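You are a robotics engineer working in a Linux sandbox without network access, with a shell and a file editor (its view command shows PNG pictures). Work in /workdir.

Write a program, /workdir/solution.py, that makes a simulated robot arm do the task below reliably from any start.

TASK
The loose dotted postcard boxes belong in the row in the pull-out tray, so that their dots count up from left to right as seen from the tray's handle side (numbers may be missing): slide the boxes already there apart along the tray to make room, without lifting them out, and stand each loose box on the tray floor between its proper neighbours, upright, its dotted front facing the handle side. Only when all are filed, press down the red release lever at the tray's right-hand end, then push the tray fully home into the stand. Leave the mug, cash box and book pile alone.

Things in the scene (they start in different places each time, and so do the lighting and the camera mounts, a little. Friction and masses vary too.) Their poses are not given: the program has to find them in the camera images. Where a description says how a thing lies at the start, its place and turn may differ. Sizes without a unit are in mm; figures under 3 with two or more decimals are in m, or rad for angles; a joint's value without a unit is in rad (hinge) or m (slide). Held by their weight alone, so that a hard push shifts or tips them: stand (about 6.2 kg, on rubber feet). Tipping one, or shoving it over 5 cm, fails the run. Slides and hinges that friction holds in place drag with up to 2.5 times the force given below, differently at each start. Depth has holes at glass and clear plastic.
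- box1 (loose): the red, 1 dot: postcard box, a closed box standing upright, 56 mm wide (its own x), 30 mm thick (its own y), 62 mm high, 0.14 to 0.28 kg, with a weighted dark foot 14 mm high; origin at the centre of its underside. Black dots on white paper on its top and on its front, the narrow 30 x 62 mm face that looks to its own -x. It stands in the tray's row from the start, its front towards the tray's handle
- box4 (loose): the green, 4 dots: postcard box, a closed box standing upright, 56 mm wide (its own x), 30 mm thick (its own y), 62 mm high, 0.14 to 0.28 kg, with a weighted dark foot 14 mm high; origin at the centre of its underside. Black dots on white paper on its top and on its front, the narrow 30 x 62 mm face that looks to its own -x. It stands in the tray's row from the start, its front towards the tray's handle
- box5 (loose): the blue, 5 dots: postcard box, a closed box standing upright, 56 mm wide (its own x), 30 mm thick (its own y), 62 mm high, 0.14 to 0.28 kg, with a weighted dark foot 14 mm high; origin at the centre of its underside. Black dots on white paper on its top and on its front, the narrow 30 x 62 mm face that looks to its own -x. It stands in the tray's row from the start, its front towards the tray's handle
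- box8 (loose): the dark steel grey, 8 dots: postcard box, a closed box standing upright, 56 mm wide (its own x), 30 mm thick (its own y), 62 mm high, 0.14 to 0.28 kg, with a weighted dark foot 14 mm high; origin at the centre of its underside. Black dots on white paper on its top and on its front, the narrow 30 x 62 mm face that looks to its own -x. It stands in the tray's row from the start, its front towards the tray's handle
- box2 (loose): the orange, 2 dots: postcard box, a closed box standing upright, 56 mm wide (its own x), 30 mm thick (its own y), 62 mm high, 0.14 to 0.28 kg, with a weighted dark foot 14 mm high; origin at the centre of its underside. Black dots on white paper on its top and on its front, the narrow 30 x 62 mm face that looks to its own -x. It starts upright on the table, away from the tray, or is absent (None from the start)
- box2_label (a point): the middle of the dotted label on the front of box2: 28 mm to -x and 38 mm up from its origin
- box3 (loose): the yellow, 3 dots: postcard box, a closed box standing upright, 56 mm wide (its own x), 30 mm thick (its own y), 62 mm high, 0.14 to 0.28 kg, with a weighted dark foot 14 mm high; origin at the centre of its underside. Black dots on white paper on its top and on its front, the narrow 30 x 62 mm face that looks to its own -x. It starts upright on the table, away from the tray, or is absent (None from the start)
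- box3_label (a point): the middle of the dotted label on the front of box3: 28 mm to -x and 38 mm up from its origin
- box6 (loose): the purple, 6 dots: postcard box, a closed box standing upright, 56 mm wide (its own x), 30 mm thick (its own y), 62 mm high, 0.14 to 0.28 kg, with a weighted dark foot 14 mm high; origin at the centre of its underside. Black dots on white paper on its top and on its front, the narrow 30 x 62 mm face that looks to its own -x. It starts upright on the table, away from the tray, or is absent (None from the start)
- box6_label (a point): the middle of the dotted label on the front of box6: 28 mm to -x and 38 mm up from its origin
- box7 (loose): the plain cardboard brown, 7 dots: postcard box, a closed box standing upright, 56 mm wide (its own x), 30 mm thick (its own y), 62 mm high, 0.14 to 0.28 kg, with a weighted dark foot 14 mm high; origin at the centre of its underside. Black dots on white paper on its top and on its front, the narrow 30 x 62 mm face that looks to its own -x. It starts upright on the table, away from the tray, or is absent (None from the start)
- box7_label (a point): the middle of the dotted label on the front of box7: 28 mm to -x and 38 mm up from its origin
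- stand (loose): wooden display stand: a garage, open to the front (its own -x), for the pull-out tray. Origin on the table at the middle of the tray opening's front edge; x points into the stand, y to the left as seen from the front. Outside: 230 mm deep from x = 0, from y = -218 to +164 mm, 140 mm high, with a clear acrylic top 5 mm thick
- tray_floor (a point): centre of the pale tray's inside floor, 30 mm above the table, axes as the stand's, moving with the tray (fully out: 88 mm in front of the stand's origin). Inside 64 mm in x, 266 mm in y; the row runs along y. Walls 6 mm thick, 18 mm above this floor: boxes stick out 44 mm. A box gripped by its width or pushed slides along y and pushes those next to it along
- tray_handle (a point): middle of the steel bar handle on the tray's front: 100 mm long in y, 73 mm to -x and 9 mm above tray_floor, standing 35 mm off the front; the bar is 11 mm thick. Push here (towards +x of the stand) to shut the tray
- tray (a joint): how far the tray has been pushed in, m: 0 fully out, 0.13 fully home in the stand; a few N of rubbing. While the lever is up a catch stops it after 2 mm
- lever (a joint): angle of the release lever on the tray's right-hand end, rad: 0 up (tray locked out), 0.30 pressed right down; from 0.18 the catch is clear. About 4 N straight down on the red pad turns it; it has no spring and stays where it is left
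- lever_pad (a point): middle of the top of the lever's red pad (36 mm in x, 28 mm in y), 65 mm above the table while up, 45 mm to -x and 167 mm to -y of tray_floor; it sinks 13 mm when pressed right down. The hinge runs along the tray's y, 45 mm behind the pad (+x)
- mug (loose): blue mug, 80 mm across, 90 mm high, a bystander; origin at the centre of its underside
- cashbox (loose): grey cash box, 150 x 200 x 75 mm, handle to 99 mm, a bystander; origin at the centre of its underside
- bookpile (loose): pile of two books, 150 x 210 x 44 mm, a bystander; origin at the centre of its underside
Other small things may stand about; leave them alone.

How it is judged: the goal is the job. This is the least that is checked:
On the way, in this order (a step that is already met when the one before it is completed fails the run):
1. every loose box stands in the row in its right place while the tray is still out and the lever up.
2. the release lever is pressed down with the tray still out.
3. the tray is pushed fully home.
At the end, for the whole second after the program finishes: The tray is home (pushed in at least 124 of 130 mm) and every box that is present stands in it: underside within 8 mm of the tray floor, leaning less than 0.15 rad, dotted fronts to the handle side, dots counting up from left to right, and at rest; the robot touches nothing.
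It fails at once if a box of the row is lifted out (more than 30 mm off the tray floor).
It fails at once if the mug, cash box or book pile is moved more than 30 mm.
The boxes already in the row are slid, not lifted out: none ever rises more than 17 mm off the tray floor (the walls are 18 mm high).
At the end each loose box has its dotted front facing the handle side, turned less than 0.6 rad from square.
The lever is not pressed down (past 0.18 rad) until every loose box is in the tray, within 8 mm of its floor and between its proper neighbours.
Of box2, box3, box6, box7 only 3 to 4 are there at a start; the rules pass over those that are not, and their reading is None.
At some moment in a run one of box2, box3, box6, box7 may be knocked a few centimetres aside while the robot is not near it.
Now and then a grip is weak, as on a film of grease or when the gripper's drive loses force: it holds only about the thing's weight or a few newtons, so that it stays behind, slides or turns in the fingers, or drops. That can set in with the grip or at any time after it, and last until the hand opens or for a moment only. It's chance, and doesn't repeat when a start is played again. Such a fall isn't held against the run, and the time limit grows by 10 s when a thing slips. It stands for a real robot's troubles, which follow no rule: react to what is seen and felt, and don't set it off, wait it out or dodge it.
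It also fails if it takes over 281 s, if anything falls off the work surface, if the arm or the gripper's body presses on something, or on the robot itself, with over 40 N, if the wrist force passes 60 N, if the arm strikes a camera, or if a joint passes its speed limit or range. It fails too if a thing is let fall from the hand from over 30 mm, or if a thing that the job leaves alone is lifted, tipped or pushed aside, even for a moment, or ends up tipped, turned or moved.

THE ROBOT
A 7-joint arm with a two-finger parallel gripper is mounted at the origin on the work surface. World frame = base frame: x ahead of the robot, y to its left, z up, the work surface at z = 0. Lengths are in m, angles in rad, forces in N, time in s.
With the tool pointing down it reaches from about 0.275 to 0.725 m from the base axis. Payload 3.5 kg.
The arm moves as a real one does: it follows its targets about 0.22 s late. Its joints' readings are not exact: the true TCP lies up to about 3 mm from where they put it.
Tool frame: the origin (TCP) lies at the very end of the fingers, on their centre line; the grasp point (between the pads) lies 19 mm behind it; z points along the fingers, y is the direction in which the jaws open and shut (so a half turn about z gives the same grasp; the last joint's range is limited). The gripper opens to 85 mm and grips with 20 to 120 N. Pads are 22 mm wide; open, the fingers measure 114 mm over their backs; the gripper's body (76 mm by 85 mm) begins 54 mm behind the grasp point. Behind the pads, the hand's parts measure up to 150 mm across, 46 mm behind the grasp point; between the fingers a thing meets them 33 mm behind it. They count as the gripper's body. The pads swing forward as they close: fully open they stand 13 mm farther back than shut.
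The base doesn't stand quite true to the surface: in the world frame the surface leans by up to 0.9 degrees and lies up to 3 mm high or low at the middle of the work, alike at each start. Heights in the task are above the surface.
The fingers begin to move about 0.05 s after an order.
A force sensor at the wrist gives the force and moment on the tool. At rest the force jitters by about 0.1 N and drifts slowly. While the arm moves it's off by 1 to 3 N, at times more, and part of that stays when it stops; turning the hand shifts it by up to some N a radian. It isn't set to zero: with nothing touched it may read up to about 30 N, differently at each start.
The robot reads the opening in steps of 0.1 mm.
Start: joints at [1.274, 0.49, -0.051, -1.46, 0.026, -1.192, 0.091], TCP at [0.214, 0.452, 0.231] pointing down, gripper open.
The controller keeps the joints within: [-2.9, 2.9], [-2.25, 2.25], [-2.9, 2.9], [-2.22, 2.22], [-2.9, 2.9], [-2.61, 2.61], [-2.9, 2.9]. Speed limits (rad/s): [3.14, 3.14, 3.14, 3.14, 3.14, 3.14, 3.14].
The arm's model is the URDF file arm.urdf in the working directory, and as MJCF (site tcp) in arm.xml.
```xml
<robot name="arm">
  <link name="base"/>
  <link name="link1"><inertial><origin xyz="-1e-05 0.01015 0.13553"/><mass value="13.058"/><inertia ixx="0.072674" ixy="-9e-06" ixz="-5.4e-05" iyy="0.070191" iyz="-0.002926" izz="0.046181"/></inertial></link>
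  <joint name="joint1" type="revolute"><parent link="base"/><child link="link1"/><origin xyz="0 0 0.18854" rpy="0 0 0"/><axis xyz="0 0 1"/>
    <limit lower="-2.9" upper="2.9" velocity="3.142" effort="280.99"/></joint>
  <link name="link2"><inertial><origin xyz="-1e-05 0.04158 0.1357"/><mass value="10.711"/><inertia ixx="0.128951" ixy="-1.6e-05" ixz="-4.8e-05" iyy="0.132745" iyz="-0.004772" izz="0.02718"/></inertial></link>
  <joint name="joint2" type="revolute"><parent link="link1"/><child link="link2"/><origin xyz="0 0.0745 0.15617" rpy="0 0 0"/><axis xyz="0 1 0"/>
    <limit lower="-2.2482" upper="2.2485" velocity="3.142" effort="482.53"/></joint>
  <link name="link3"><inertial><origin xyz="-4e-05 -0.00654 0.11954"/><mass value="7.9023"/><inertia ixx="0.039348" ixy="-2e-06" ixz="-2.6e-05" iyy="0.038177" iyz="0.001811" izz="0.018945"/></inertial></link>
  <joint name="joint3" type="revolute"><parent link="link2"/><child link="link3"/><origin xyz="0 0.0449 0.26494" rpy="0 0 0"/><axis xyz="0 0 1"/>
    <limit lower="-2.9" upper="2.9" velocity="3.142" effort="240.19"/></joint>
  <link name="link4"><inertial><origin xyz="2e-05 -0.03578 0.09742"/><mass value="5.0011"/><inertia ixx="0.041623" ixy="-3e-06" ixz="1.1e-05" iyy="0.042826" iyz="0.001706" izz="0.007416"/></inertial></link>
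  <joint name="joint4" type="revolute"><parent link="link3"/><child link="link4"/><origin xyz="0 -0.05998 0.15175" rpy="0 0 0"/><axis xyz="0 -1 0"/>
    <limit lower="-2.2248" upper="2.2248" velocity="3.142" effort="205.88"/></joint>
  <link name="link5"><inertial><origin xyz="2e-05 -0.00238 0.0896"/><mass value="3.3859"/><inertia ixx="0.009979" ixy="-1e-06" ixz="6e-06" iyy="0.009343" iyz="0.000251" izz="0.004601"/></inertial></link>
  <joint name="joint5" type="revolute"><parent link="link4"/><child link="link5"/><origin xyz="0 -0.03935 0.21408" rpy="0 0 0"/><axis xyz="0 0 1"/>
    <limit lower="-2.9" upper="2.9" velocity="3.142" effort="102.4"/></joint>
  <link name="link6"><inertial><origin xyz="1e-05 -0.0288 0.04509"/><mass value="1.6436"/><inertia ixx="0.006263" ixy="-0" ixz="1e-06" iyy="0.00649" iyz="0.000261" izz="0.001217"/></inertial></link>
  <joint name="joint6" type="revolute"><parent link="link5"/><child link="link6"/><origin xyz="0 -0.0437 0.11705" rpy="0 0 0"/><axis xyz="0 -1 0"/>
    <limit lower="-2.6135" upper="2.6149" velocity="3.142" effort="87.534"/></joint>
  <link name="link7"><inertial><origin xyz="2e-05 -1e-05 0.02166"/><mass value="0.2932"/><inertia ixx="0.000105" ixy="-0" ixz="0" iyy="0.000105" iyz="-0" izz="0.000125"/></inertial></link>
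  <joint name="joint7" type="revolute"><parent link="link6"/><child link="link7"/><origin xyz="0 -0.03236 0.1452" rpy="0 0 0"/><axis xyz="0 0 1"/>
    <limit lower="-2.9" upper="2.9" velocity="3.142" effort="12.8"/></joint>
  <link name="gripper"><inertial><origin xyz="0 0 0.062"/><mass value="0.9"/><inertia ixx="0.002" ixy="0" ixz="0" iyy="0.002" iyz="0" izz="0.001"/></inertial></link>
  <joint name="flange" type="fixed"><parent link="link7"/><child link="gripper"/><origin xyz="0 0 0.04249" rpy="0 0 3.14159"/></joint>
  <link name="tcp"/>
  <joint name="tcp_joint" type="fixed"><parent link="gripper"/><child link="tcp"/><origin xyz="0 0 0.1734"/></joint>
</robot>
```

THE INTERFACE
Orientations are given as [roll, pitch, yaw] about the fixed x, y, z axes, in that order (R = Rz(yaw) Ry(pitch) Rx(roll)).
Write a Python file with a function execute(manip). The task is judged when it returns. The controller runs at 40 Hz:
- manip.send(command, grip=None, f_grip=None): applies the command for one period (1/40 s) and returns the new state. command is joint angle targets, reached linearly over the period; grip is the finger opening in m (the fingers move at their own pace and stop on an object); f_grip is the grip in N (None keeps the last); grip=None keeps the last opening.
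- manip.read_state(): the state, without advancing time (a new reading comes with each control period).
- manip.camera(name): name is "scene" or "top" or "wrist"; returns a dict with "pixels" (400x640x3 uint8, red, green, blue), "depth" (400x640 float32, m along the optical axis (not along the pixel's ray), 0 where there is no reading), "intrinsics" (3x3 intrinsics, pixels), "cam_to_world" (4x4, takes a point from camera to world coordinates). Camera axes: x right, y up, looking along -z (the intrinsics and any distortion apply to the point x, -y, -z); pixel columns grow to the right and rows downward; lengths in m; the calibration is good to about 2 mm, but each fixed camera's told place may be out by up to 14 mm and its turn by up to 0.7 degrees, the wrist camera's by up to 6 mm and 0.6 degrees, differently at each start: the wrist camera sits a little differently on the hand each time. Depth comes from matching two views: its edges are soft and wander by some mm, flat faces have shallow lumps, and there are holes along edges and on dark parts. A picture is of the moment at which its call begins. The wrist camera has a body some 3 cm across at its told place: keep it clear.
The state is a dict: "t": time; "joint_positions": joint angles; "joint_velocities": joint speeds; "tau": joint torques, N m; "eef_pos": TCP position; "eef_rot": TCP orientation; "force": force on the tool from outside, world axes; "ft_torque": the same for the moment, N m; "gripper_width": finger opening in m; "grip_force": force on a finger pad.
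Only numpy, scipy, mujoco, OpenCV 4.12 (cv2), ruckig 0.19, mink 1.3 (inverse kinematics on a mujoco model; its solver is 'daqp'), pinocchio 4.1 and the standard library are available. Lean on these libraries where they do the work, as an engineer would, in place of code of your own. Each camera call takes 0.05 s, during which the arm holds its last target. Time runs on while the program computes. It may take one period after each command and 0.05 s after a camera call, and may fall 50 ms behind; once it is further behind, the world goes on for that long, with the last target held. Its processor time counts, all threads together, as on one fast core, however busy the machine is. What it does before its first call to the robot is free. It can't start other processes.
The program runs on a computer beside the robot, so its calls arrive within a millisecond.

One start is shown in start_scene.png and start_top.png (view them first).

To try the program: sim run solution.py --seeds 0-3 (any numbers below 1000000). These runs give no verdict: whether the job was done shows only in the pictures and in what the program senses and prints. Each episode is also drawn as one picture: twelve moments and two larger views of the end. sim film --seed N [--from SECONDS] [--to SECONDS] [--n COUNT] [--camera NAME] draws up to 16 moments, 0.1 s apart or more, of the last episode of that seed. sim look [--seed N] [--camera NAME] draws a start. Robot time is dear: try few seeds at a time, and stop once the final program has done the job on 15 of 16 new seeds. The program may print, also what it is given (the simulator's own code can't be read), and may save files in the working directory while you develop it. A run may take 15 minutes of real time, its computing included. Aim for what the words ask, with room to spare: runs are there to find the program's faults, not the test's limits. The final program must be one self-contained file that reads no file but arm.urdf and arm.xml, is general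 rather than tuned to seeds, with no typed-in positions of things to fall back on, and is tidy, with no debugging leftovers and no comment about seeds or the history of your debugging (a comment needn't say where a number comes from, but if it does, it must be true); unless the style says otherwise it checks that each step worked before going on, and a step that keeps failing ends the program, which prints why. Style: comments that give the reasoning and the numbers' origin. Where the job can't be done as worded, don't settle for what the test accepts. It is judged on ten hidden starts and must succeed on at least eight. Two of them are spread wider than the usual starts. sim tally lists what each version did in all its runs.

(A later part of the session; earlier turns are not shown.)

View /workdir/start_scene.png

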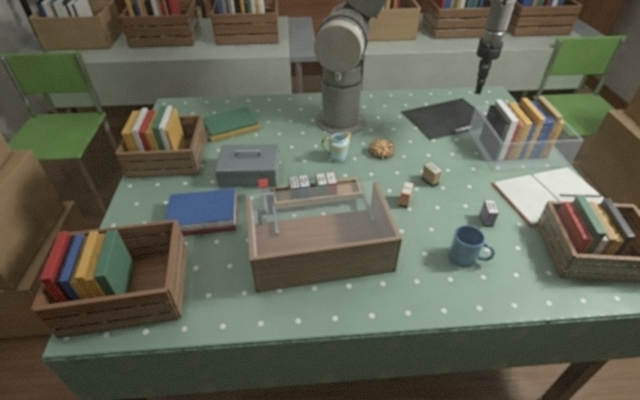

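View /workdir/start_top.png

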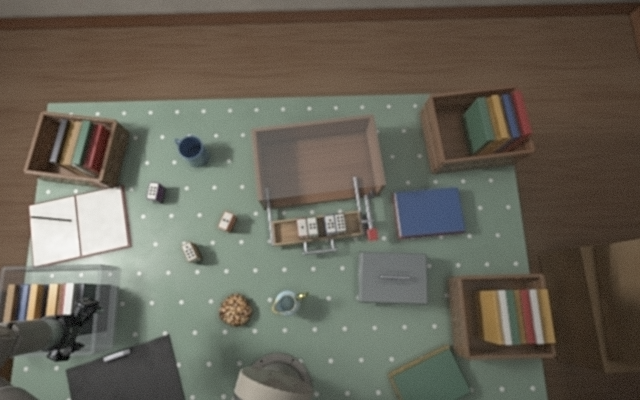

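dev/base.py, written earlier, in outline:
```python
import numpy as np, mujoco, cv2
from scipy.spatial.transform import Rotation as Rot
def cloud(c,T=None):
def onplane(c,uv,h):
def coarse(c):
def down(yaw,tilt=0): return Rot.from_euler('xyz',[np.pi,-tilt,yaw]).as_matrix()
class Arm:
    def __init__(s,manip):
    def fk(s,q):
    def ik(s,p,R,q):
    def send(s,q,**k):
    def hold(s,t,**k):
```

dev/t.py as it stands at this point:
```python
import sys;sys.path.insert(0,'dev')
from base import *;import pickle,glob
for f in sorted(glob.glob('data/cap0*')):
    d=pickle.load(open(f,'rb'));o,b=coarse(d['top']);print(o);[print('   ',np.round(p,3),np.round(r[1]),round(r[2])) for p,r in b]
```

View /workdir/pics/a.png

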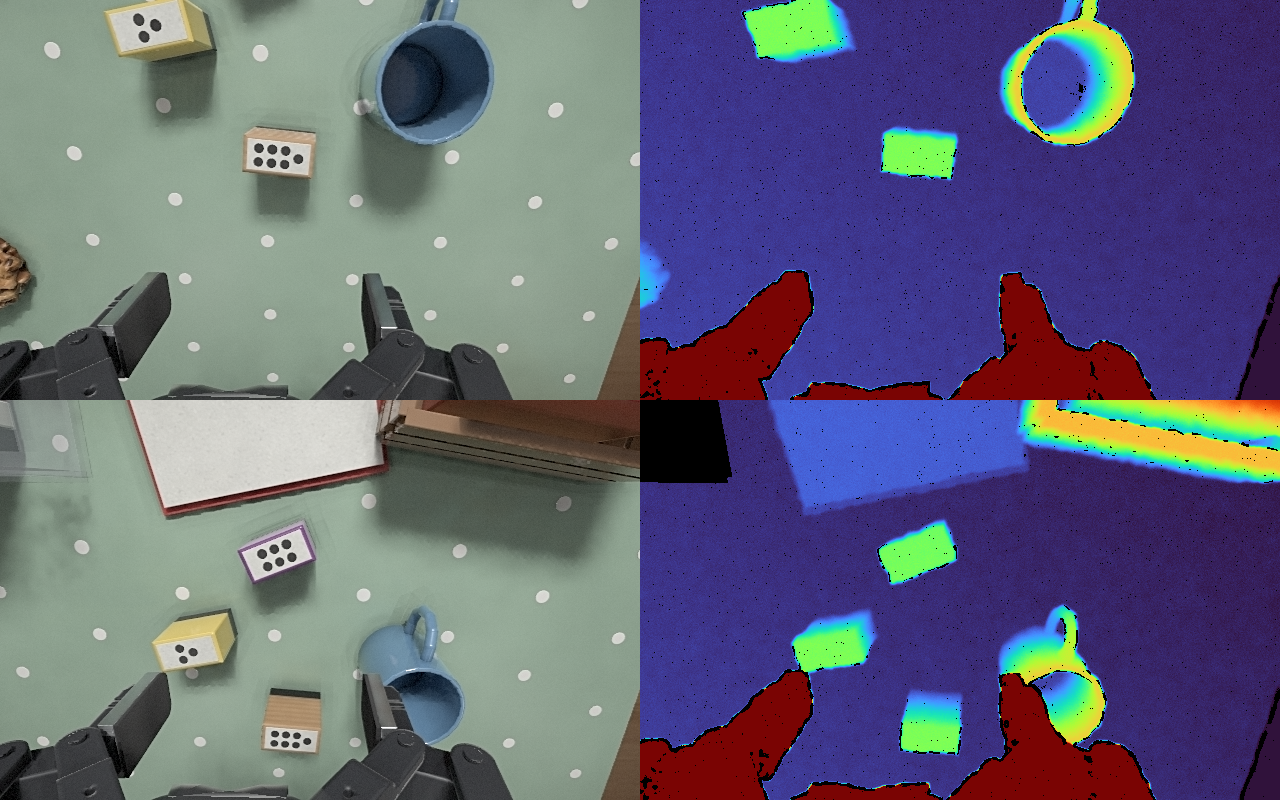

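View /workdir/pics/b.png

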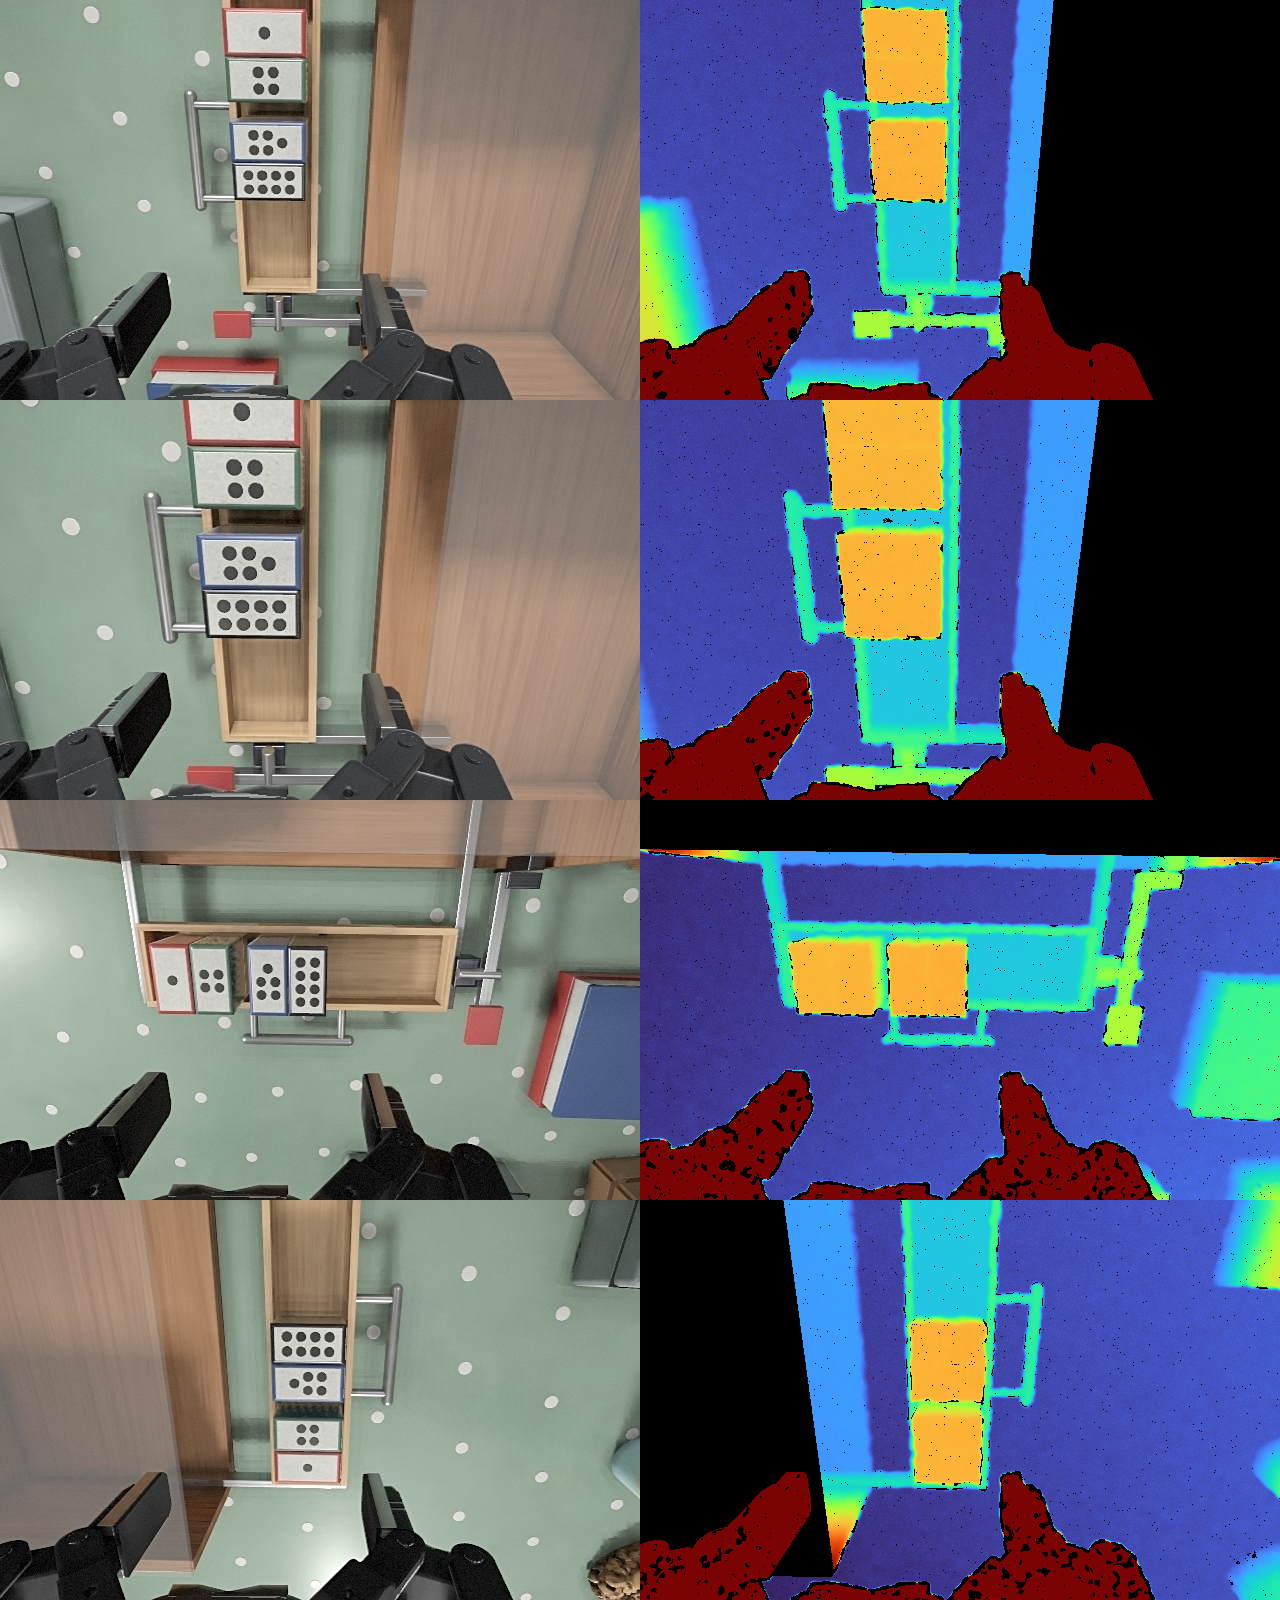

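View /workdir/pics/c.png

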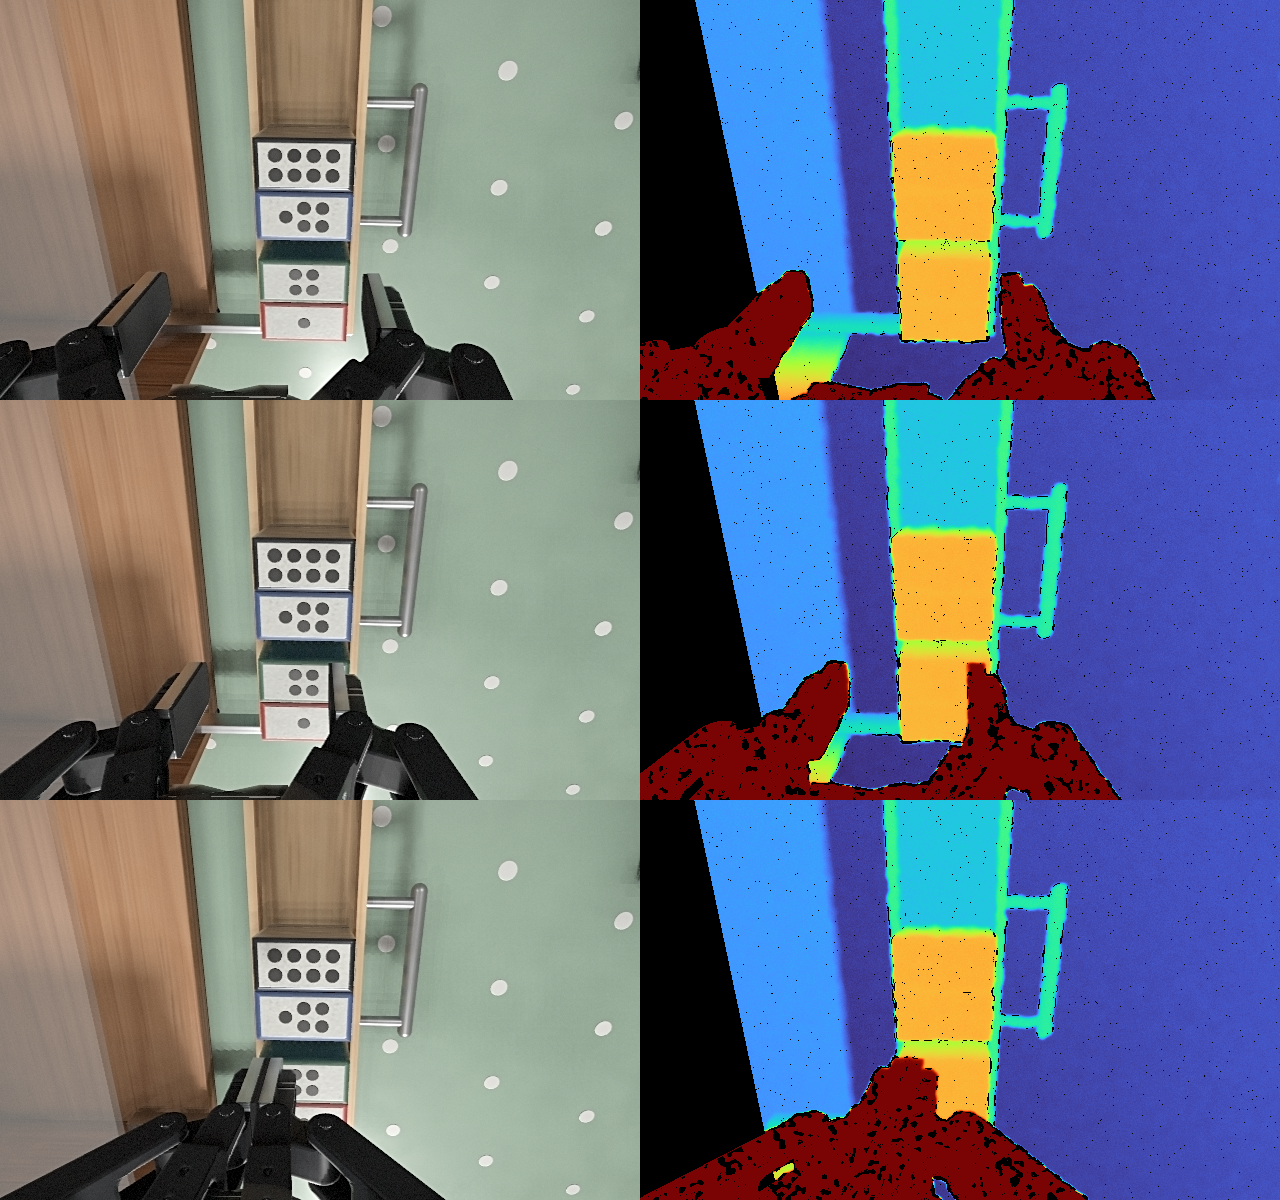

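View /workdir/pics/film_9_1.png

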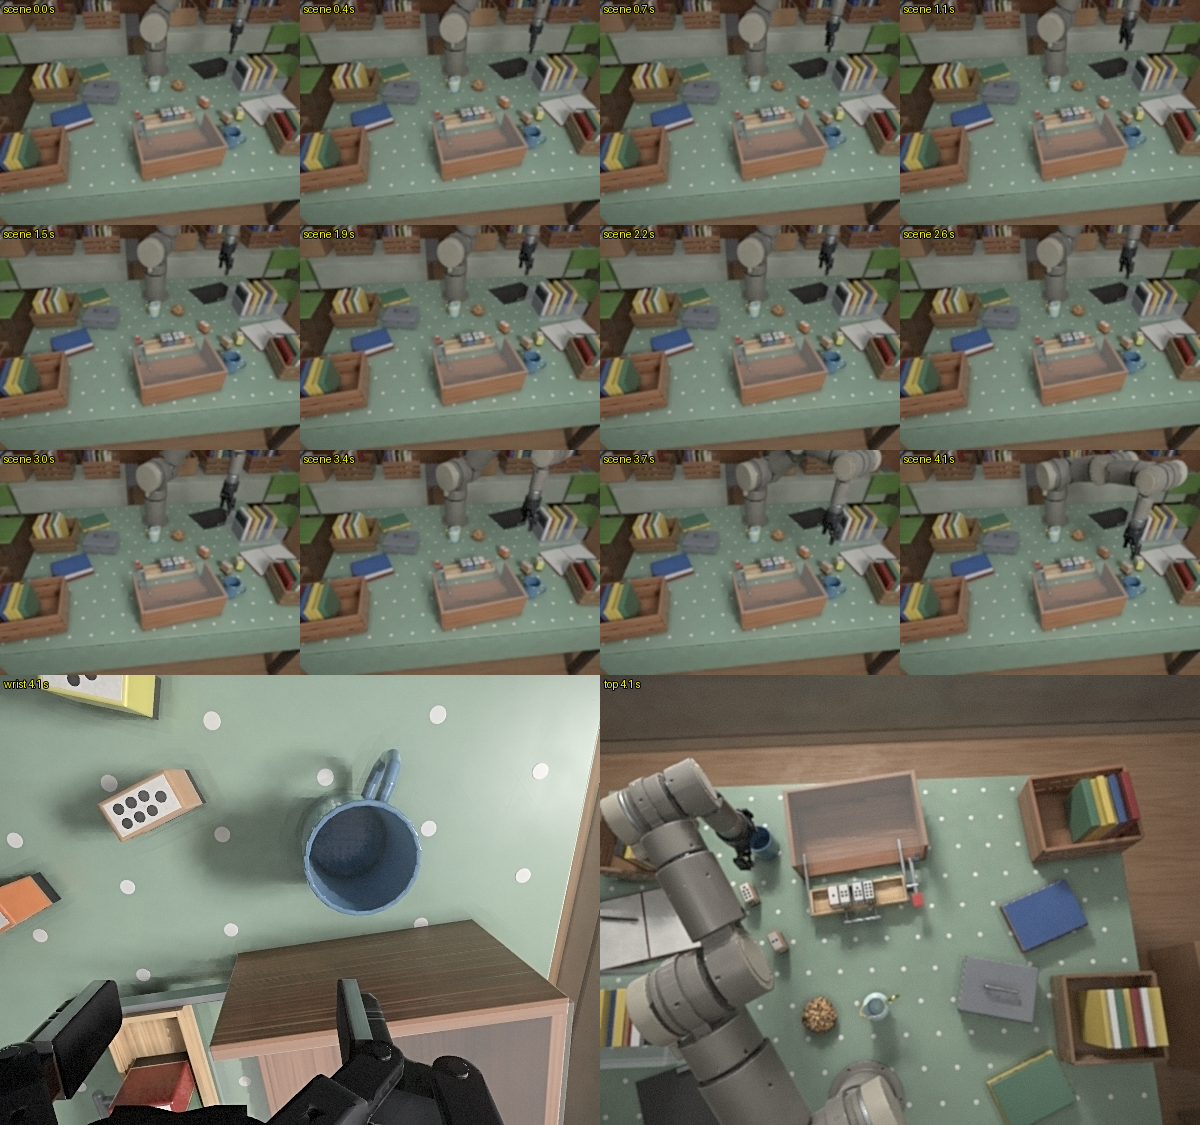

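```bash
cd /workdir; cat > dev/t.py <<'E'
import sys;sys.path.insert(0,'dev')
from base import *;import pickle
def plane(P):
    m=np.abs(P[:,2]-np.median(P[np.abs(P[:,2])<.02,2]))<.01
    for t in (.004,.002,.002):
        A=np.c_[P[:,:2],np.ones(len(P))];c=np.linalg.lstsq(A[m],P[m,2],rcond=None)[0];r=P[:,2]-A@c;m=np.abs(r)<t
    return c,r[m].std()
out=[]
for f in ('data/cap1_614.pkl','data/cap1_597.pkl'):
  d=pickle.load(open(f,'rb'));t=d['t'];R=Rot.from_euler('z',d['yaw']).as_matrix();row=[]
  for c in d['S']:
    P=cloud(c)[c['depth']>0];co,sd=plane(P);h=P[:,2]-P[:,:2]@co[:2]-co[2]
    Q=(P-t)@R;m=(np.abs(Q[:,0])<.04)&(np.abs(Q[:,1])<.15)
    s=c['state'];Te=np.eye(4);Te[:3,:3]=Rot.from_euler('xyz',s['eef_rot']).as_matrix();Te[:3,3]=s['eef_pos']
    X=np.linalg.inv(Te)@c['cam_to_world']
    print(c['tag'],np.round(co[:2]*1000,1),'z@tray %.1f sd %.2f'%((co@[t[0],t[1],1])*1000,sd*1000),[round(1000*np.median(h[m&(abs(h-k)<.006)]),1) for k in (.03,.092) if (m&(abs(h-k)<.006)).any()],np.round(X[:3,3]*1000,2))
    if c['tag'] in('t1','t2','t3','t4','t5'):
        g=np.stack(np.meshgrid(np.arange(-.07,.06,.0005),np.arange(.17,-.2,-.0005)),-1);W=g@R[:2,:2].T+t[:2]
        W=np.dstack([W,W@co[:2]+co[2]+.092]);T=c['cam_to_world'];C=(W-T[:3,3])@T[:3,:3];K=c['intrinsics']
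        row.append(cv2.remap(c['pixels'],(K[0,2]+K[0,0]*C[...,0]/-C[...,2]).astype('f4'),(K[1,2]-K[1,1]*C[...,1]/-C[...,2]).astype('f4'),cv2.INTER_CUBIC))
  out.append(np.hstack(row))
print(np.round(X,4))
cv2.imwrite('pics/a.png',np.vstack(out)[:,:,::-1])
# gripper in tool frame
ims=[]
for f in ('data/cap1_614.pkl','data/cap1_597.pkl'):
  d=pickle.load(open(f,'rb'));row=[]
  for c in d['S']:
    if c['tag'] in('t5','w56','w0'):
        P=cloud(c,X)[c['depth']>0];P=P[P[:,2]<.015]
        im=np.full((400,600,3),255,np.uint8)
        for k in range(-10,11):im[:,np.clip(300+k*30,0,599)]=220;im[np.clip(330+k*30,0,399)]=220
        im[:,300]=0;im[330]=0
        P=P[np.argsort(P[:,0])]
        col=cv2.applyColorMap(np.clip((P[:,0]+.02)/.06*255,0,255).astype(np.uint8)[:,None],cv2.COLORMAP_TURBO)[:,0]
        im[np.clip(330+P[:,2]*3000,0,399).astype(int),np.clip(300+P[:,1]*3000,0,599).astype(int)]=col;row.append(im)
  ims.append(np.hstack(row))
cv2.imwrite('pics/b.png',np.vstack(ims))
L=d['log'];q=np.array([l[0] for l in L]);r=np.array([l[1]['joint_positions'] for l in L]);F=np.array([l[1]['force'] for l in L])
for k in range(5,13):print(k,np.abs(q[:-k]-r[k:]).max(0).round(4))
print((F-F[0]).min(0),(F-F[0]).max(0))
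w=[l[1]['gripper_width'] for l in L];print(np.round(w[-82:-60],4))
E
python3 dev/t.py
```

View /workdir/pics/a.png

View /workdir/pics/b.png

```text
box0 [-6.6 -7.5] z@tray -0.5 sd 0.73 [] [  82.05   23.09 -143.27]
box1 [-7.3 -7.4] z@tray -0.9 sd 0.73 [] [  82.     23.12 -143.27]
box2 [-7.  -7.8] z@tray -0.0 sd 0.74 [] [  82.06   23.12 -143.25]
t1 [-5.2 -8.9] z@tray 0.1 sd 0.76 [np.float64(30.2), np.float64(92.1)] [  82.04   23.1  -143.26]
t2 [-5.1 -8.8] z@tray -0.1 sd 0.70 [np.float64(30.1), np.float64(92.1)] [  82.03   23.12 -143.31]
t3 [-12.  -13.1] z@tray 0.1 sd 0.74 [np.float64(30.0), np.float64(92.1)] [  82.03   23.11 -143.26]
t4 [-16.3  -6.3] z@tray 0.1 sd 0.75 [np.float64(29.9), np.float64(92.1)] [  82.04   23.1  -143.27]
t5 [-16.1  -6.2] z@tray -0.2 sd 0.70 [np.float64(29.9), np.float64(92.1)] [  82.02   23.08 -143.31]
w70 [-16.1  -6.2] z@tray -0.2 sd 0.70 [np.float64(29.9), np.float64(92.1)] [  82.02   23.1  -143.26]
w56 [-16.2  -6.1] z@tray -0.2 sd 0.70 [np.float64(29.9), np.float64(92.1)] [  82.03   23.1  -143.26]
w30 [-16.   -6.2] z@tray -0.2 sd 0.69 [np.float64(29.9), np.float64(92.1)] [  82.03   23.1  -143.26]
w0 [-16.1  -6.2] z@tray -0.2 sd 0.69 [np.float64(29.9), np.float64(92.1)] [  82.03   23.1  -143.26]
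box0 [-19.9  -9.7] z@tray 4.1 sd 0.74 [np.float64(29.1)] [  82.05   23.09 -143.24]
box1 [-19.4 -10.2] z@tray 3.2 sd 0.74 [np.float64(31.6), np.float64(91.7)] [  82.04   23.11 -143.24]
box2 [-20.6  -9.8] z@tray 3.0 sd 0.73 [] [  82.03   23.1  -143.24]
box3 [-20.  -10.2] z@tray 2.5 sd 0.73 [] [  82.05   23.11 -143.24]
t1 [-18.7  -9.7] z@tray 3.5 sd 0.76 [np.float64(30.2), np.float64(92.0)] [  82.05   23.09 -143.25]
t2 [-18.8  -9.6] z@tray 3.1 sd 0.71 [np.float64(30.2), np.float64(92.0)] [  82.03   23.11 -143.29]
t3 [-12.4   0.5] z@tray 3.5 sd 0.74 [np.float64(30.2), np.float64(92.0)] [  82.04   23.1  -143.26]
t4 [-2.7 -5.8] z@tray 3.4 sd 0.75 [np.float64(30.2), np.float64(92.0)] [  82.05   23.09 -143.25]
t5 [-2.5 -5.8] z@tray 3.0 sd 0.69 [np.float64(30.1), np.float64(92.0)] [  82.04   23.08 -143.29]
w70 [-2.5 -5.7] z@tray 3.0 sd 0.69 [np.float64(30.2), np.float64(92.0)] [  82.06   23.1  -143.26]
w56 [-2.6 -5.9] z@tray 3.0 sd 0.69 [np.float64(30.2), np.float64(92.0)] [  82.04   23.09 -143.25]
w30 [-2.4 -5.8] z@tray 3.0 sd 0.69 [np.float64(30.1), np.float64(92.0)] [  82.04   23.09 -143.24]
w0 [-2.5 -5.8] z@tray 3.0 sd 0.69 [np.float64(30.1), np.float64(92.0)] [  82.04   23.09 -143.24]
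[[-1.000e-04  9.475e-01  3.196e-01  8.200e-02]
 [ 1.000e+00  4.000e-04 -7.000e-04  2.310e-02]
 [-8.000e-04  3.196e-01 -9.475e-01 -1.432e-01]
 [ 0.000e+00  0.000e+00  0.000e+00  1.000e+00]]
5 [0.0457 0.0554 0.0017 0.1089 0.0043 0.054  0.1448]
6 [0.0313 0.0389 0.0017 0.0774 0.0039 0.0386 0.102 ]
7 [0.018  0.023  0.0017 0.0478 0.0035 0.0245 0.0617]
8 [0.011  0.0099 0.0017 0.0248 0.0033 0.0173 0.0334]
9 [0.0146 0.019  0.0017 0.0454 0.0031 0.026  0.0512]
10 [0.028  0.034  0.0017 0.0737 0.0029 0.0387 0.0913]
11 [0.0423 0.0502 0.0017 0.1047 0.0028 0.0539 0.1342]
12 [0.0567 0.0668 0.0017 0.1367 0.0027 0.0696 0.1779]
[-2.4153983  -1.90545712 -1.98380003] [1.49302881 1.98963615 2.32160315]
[0.056  0.056  0.056  0.056  0.0536 0.0501 0.0465 0.0428 0.039  0.0352
 0.0315 0.0302 0.03   0.03   0.03   0.03   0.03   0.03   0.03   0.03
 0.03   0.03  ]
```

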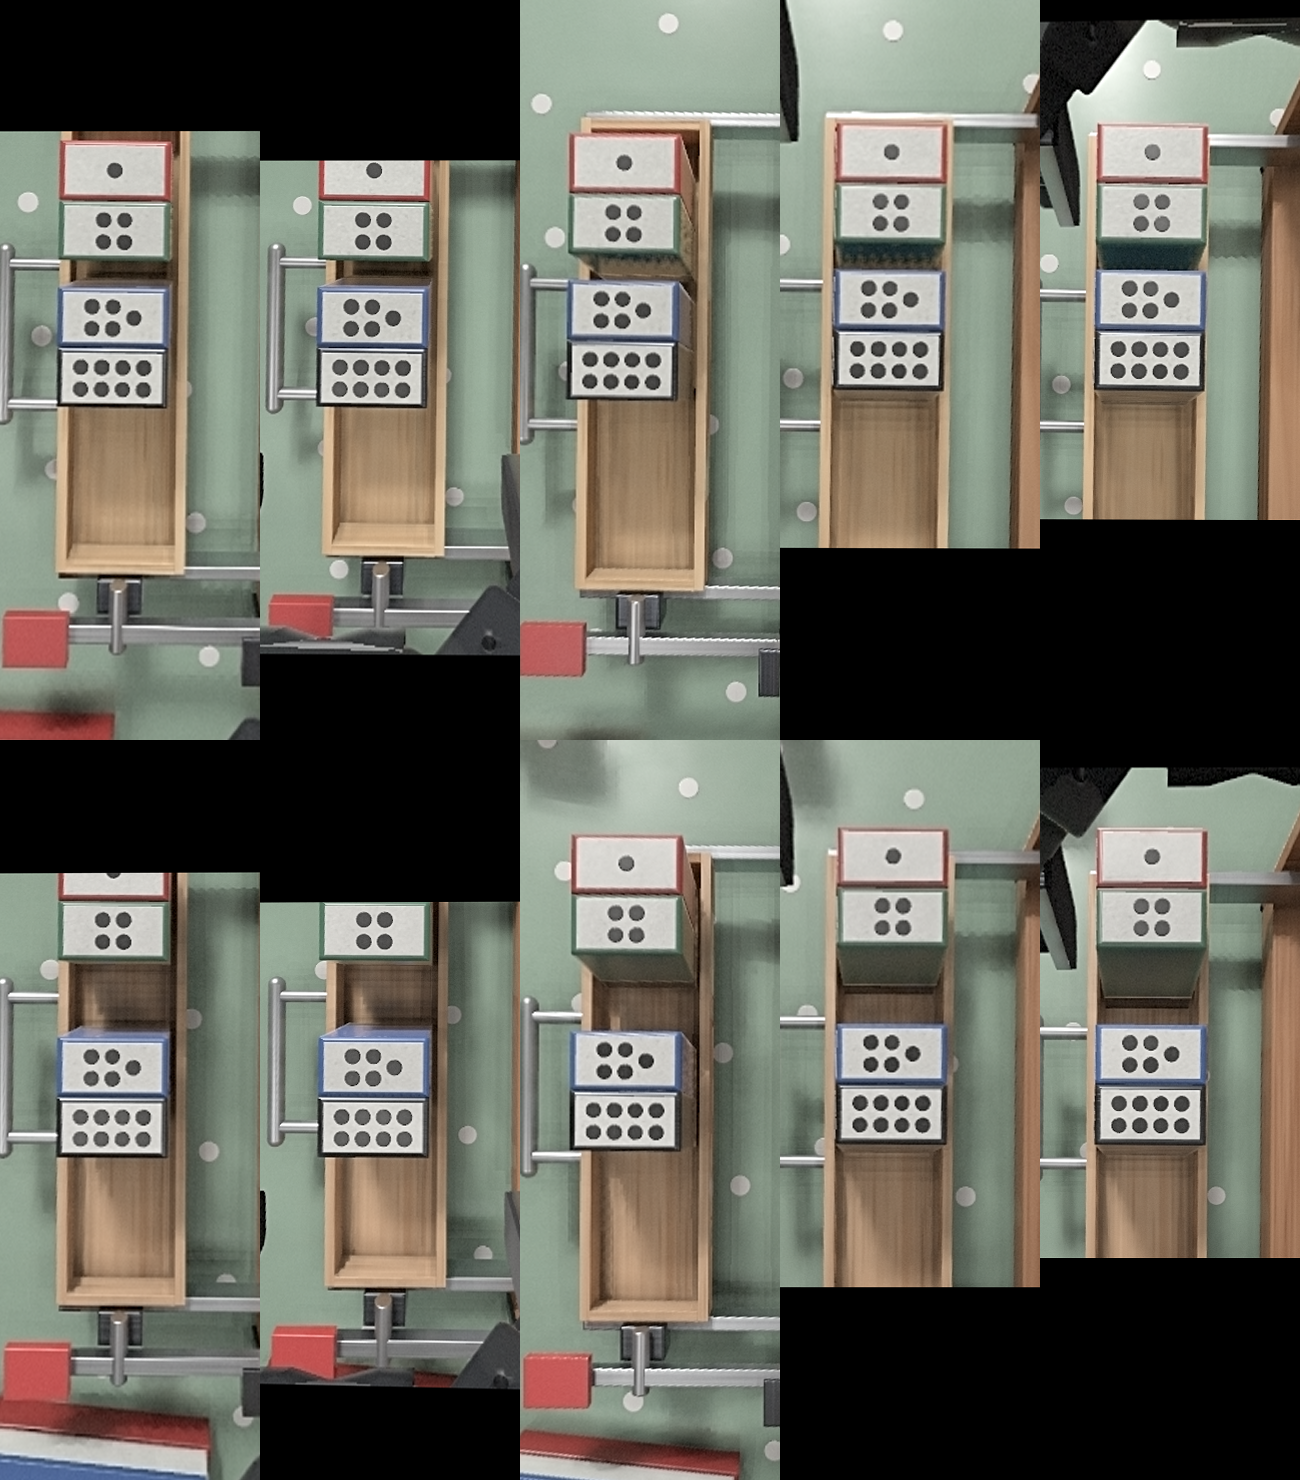

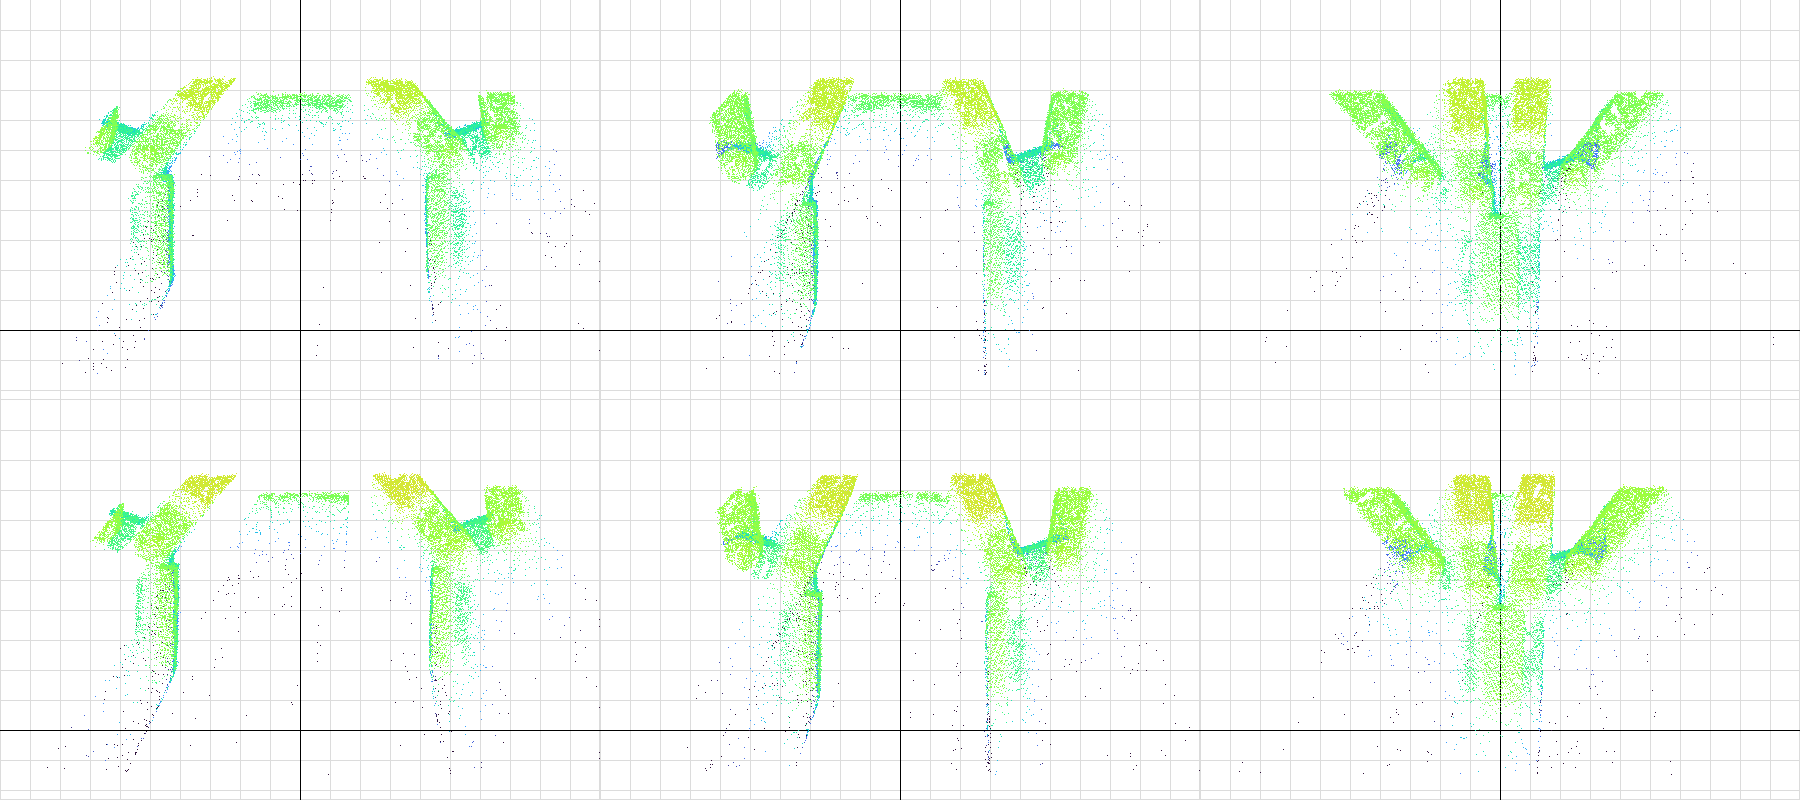

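```bash
cd /workdir; cat > dev/t.py <<'E'
import sys;sys.path.insert(0,'dev')
from base import *;import pickle,glob
ims=[]
for f in sorted(glob.glob('data/cap0*')):
    ims.append(cv2.resize(pickle.load(open(f,'rb'))['wrist']['pixels'][:260,380:],None,fx=2,fy=2,interpolation=cv2.INTER_CUBIC))
cv2.imwrite('pics/a.png',np.vstack([np.hstack(ims[:3]),np.hstack(ims[3:])])[:,:,::-1])
d=pickle.load(open('data/cap1_597.pkl','rb'))
cv2.imwrite('pics/b.png',np.vstack([np.hstack([c['pixels'] for c in d['S'][i:i+2]]) for i in (0,2)])[:,:,::-1])
L=d['log'];q=np.array([l[0] for l in L]);r=np.array([l[1]['joint_positions'] for l in L])
dq=np.diff(q[:,0]);dr=np.diff(r[:,0]);N=24
A=np.array([dq[i-N+1:i+1][::-1] for i in range(N,len(dq))]);from scipy.optimize import nnls
print(np.round(np.linalg.solve(A.T@A+1e-7*np.eye(N),A.T@dr[N:]),3))
class F:
    def read_state(s):return dict(joint_positions=[1.274,.49,0,-1.46,0,-1.19,.09])
a=Arm(F())
for z in (.025,.06,.14,.2,.25):
    q=np.array([0,.6,0,-1.5,0,-1,0.]);ok=[]
    for rr in list(np.arange(.5,.2,-.005))+list(np.arange(.5,.8,.005)):
        if abs(rr-.5)<1e-6:q=np.array([0,.6,0,-1.5,0,-1,0.])
        q=a.ik(np.array([rr,0,z]),down(0),q)
        if np.linalg.norm(a.fk(q)[0]-[rr,0,z])<1e-4 and -2.2<q[3]<-.15:ok.append(rr)
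    print(z,min(ok),max(ok))
d=pickle.load(open(sorted(glob.glob('data/cap0*'))[0],'rb'));P=cloud(d['top'])[d['top']['depth']>0]
for y0,y1,x0,x1 in((.45,.8,.55,.9),(.45,.8,.2,.45),(-.9,-.45,.6,1),(-.9,-.5,.1,.5),(-.1,.1,.2,.35)):
    m=(P[:,1]>y0)&(P[:,1]<y1)&(P[:,0]>x0)&(P[:,0]<x1)&(P[:,2]<.3)&(P[:,2]>.05);print(np.percentile(P[m,2],[20,50,99]),P[m].min(0),P[m].max(0))
E
python3 dev/t.py; python3 -c "
import mink,inspect,ruckig;print(inspect.signature(mink.solve_ik),inspect.signature(mink.FrameTask),inspect.signature(mink.ConfigurationLimit));print([x for x in dir(mink) if x[0].isupper()])"
```

View /workdir/pics/a.png

View /workdir/pics/b.png

```text
[-0.066  0.055  0.062  0.063  0.086  0.103  0.1    0.089  0.092  0.109
  0.118  0.088  0.03  -0.017 -0.024 -0.003  0.024  0.039  0.039  0.022
 -0.011 -0.041 -0.012  0.056]
0.025 0.34999999999999987 0.7450000000000002
0.06 0.34499999999999986 0.7400000000000002
0.14 0.31999999999999984 0.7300000000000002
0.2 0.2799999999999998 0.7150000000000002
0.25 0.23499999999999976 0.6950000000000002
[0.07584825 0.09926476 0.16246896] [0.55235025 0.4500507  0.05016438] [0.89929927 0.79503748 0.16940597]
[0.16733618 0.17575261 0.20935354] [0.20014071 0.45206814 0.09923116] [0.33559802 0.71597855 0.29959776]
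[0.08944408 0.12879654 0.18790099] [ 0.6600548  -0.83488195  0.05006458] [ 0.95872048 -0.48865074  0.19487983]
[0.06420972 0.1160548  0.19659139] [ 0.1000847  -0.82187888  0.05010801] [ 0.49996867 -0.50004461  0.20060543]
[0.065568  0.0810688 0.1026286] [ 0.21569237 -0.09760304  0.05026032] [0.29581818 0.09848122 0.10536237]
(configuration: mink.configuration.Configuration, tasks: Sequence[mink.tasks.task.BaseTask], dt: float, solver: str, damping: float = 1e-12, safety_break: bool = False, limits: Optional[Sequence[mink.limits.limit.Limit]] = None, constraints: Optional[Sequence[mink.tasks.task.Task]] = None, **kwargs) -> numpy.ndarray (frame_name: 'str | int', frame_type: 'str', position_cost: 'npt.ArrayLike', orientation_cost: 'npt.ArrayLike', gain: 'float' = 1.0, lm_damping: 'float' = 0.0) (model: mujoco._structs.MjModel, gain: float = 0.95, min_distance_from_limits: float = 0.0)
['AxisAlignTask', 'CollisionAvoidanceLimit', 'ComTask', 'Configuration', 'ConfigurationLimit', 'Constraint', 'DampingTask', 'DofFreezingTask', 'EqualityConstraintTask', 'FRAME_TO_ENUM', 'FRAME_TO_JAC_FUNC', 'FRAME_TO_POS_ATTR', 'FRAME_TO_XMAT_ATTR', 'FrameTask', 'FreeJointVelocityLimit', 'IntegrationTimestepNotSet', 'InvalidConstraint', 'InvalidDamping', 'InvalidFrame', 'InvalidGain', 'InvalidKeyframe', 'InvalidMocapBody', 'InvalidTarget', 'KineticEnergyRegularizationTask', 'Limit', 'LimitDefinitionError', 'LookAtTask', 'MatrixLieGroup', 'MinkError', 'NoSolutionFound', 'NotWithinConfigurationLimits', 'Objective', 'PostureTask', 'RelativeFrameTask', 'SE3', 'SO3', 'SUPPORTED_FRAMES', 'TargetNotSet', 'Task', 'TaskDefinitionError', 'UnsupportedFrame', 'VelocityLimit']
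```

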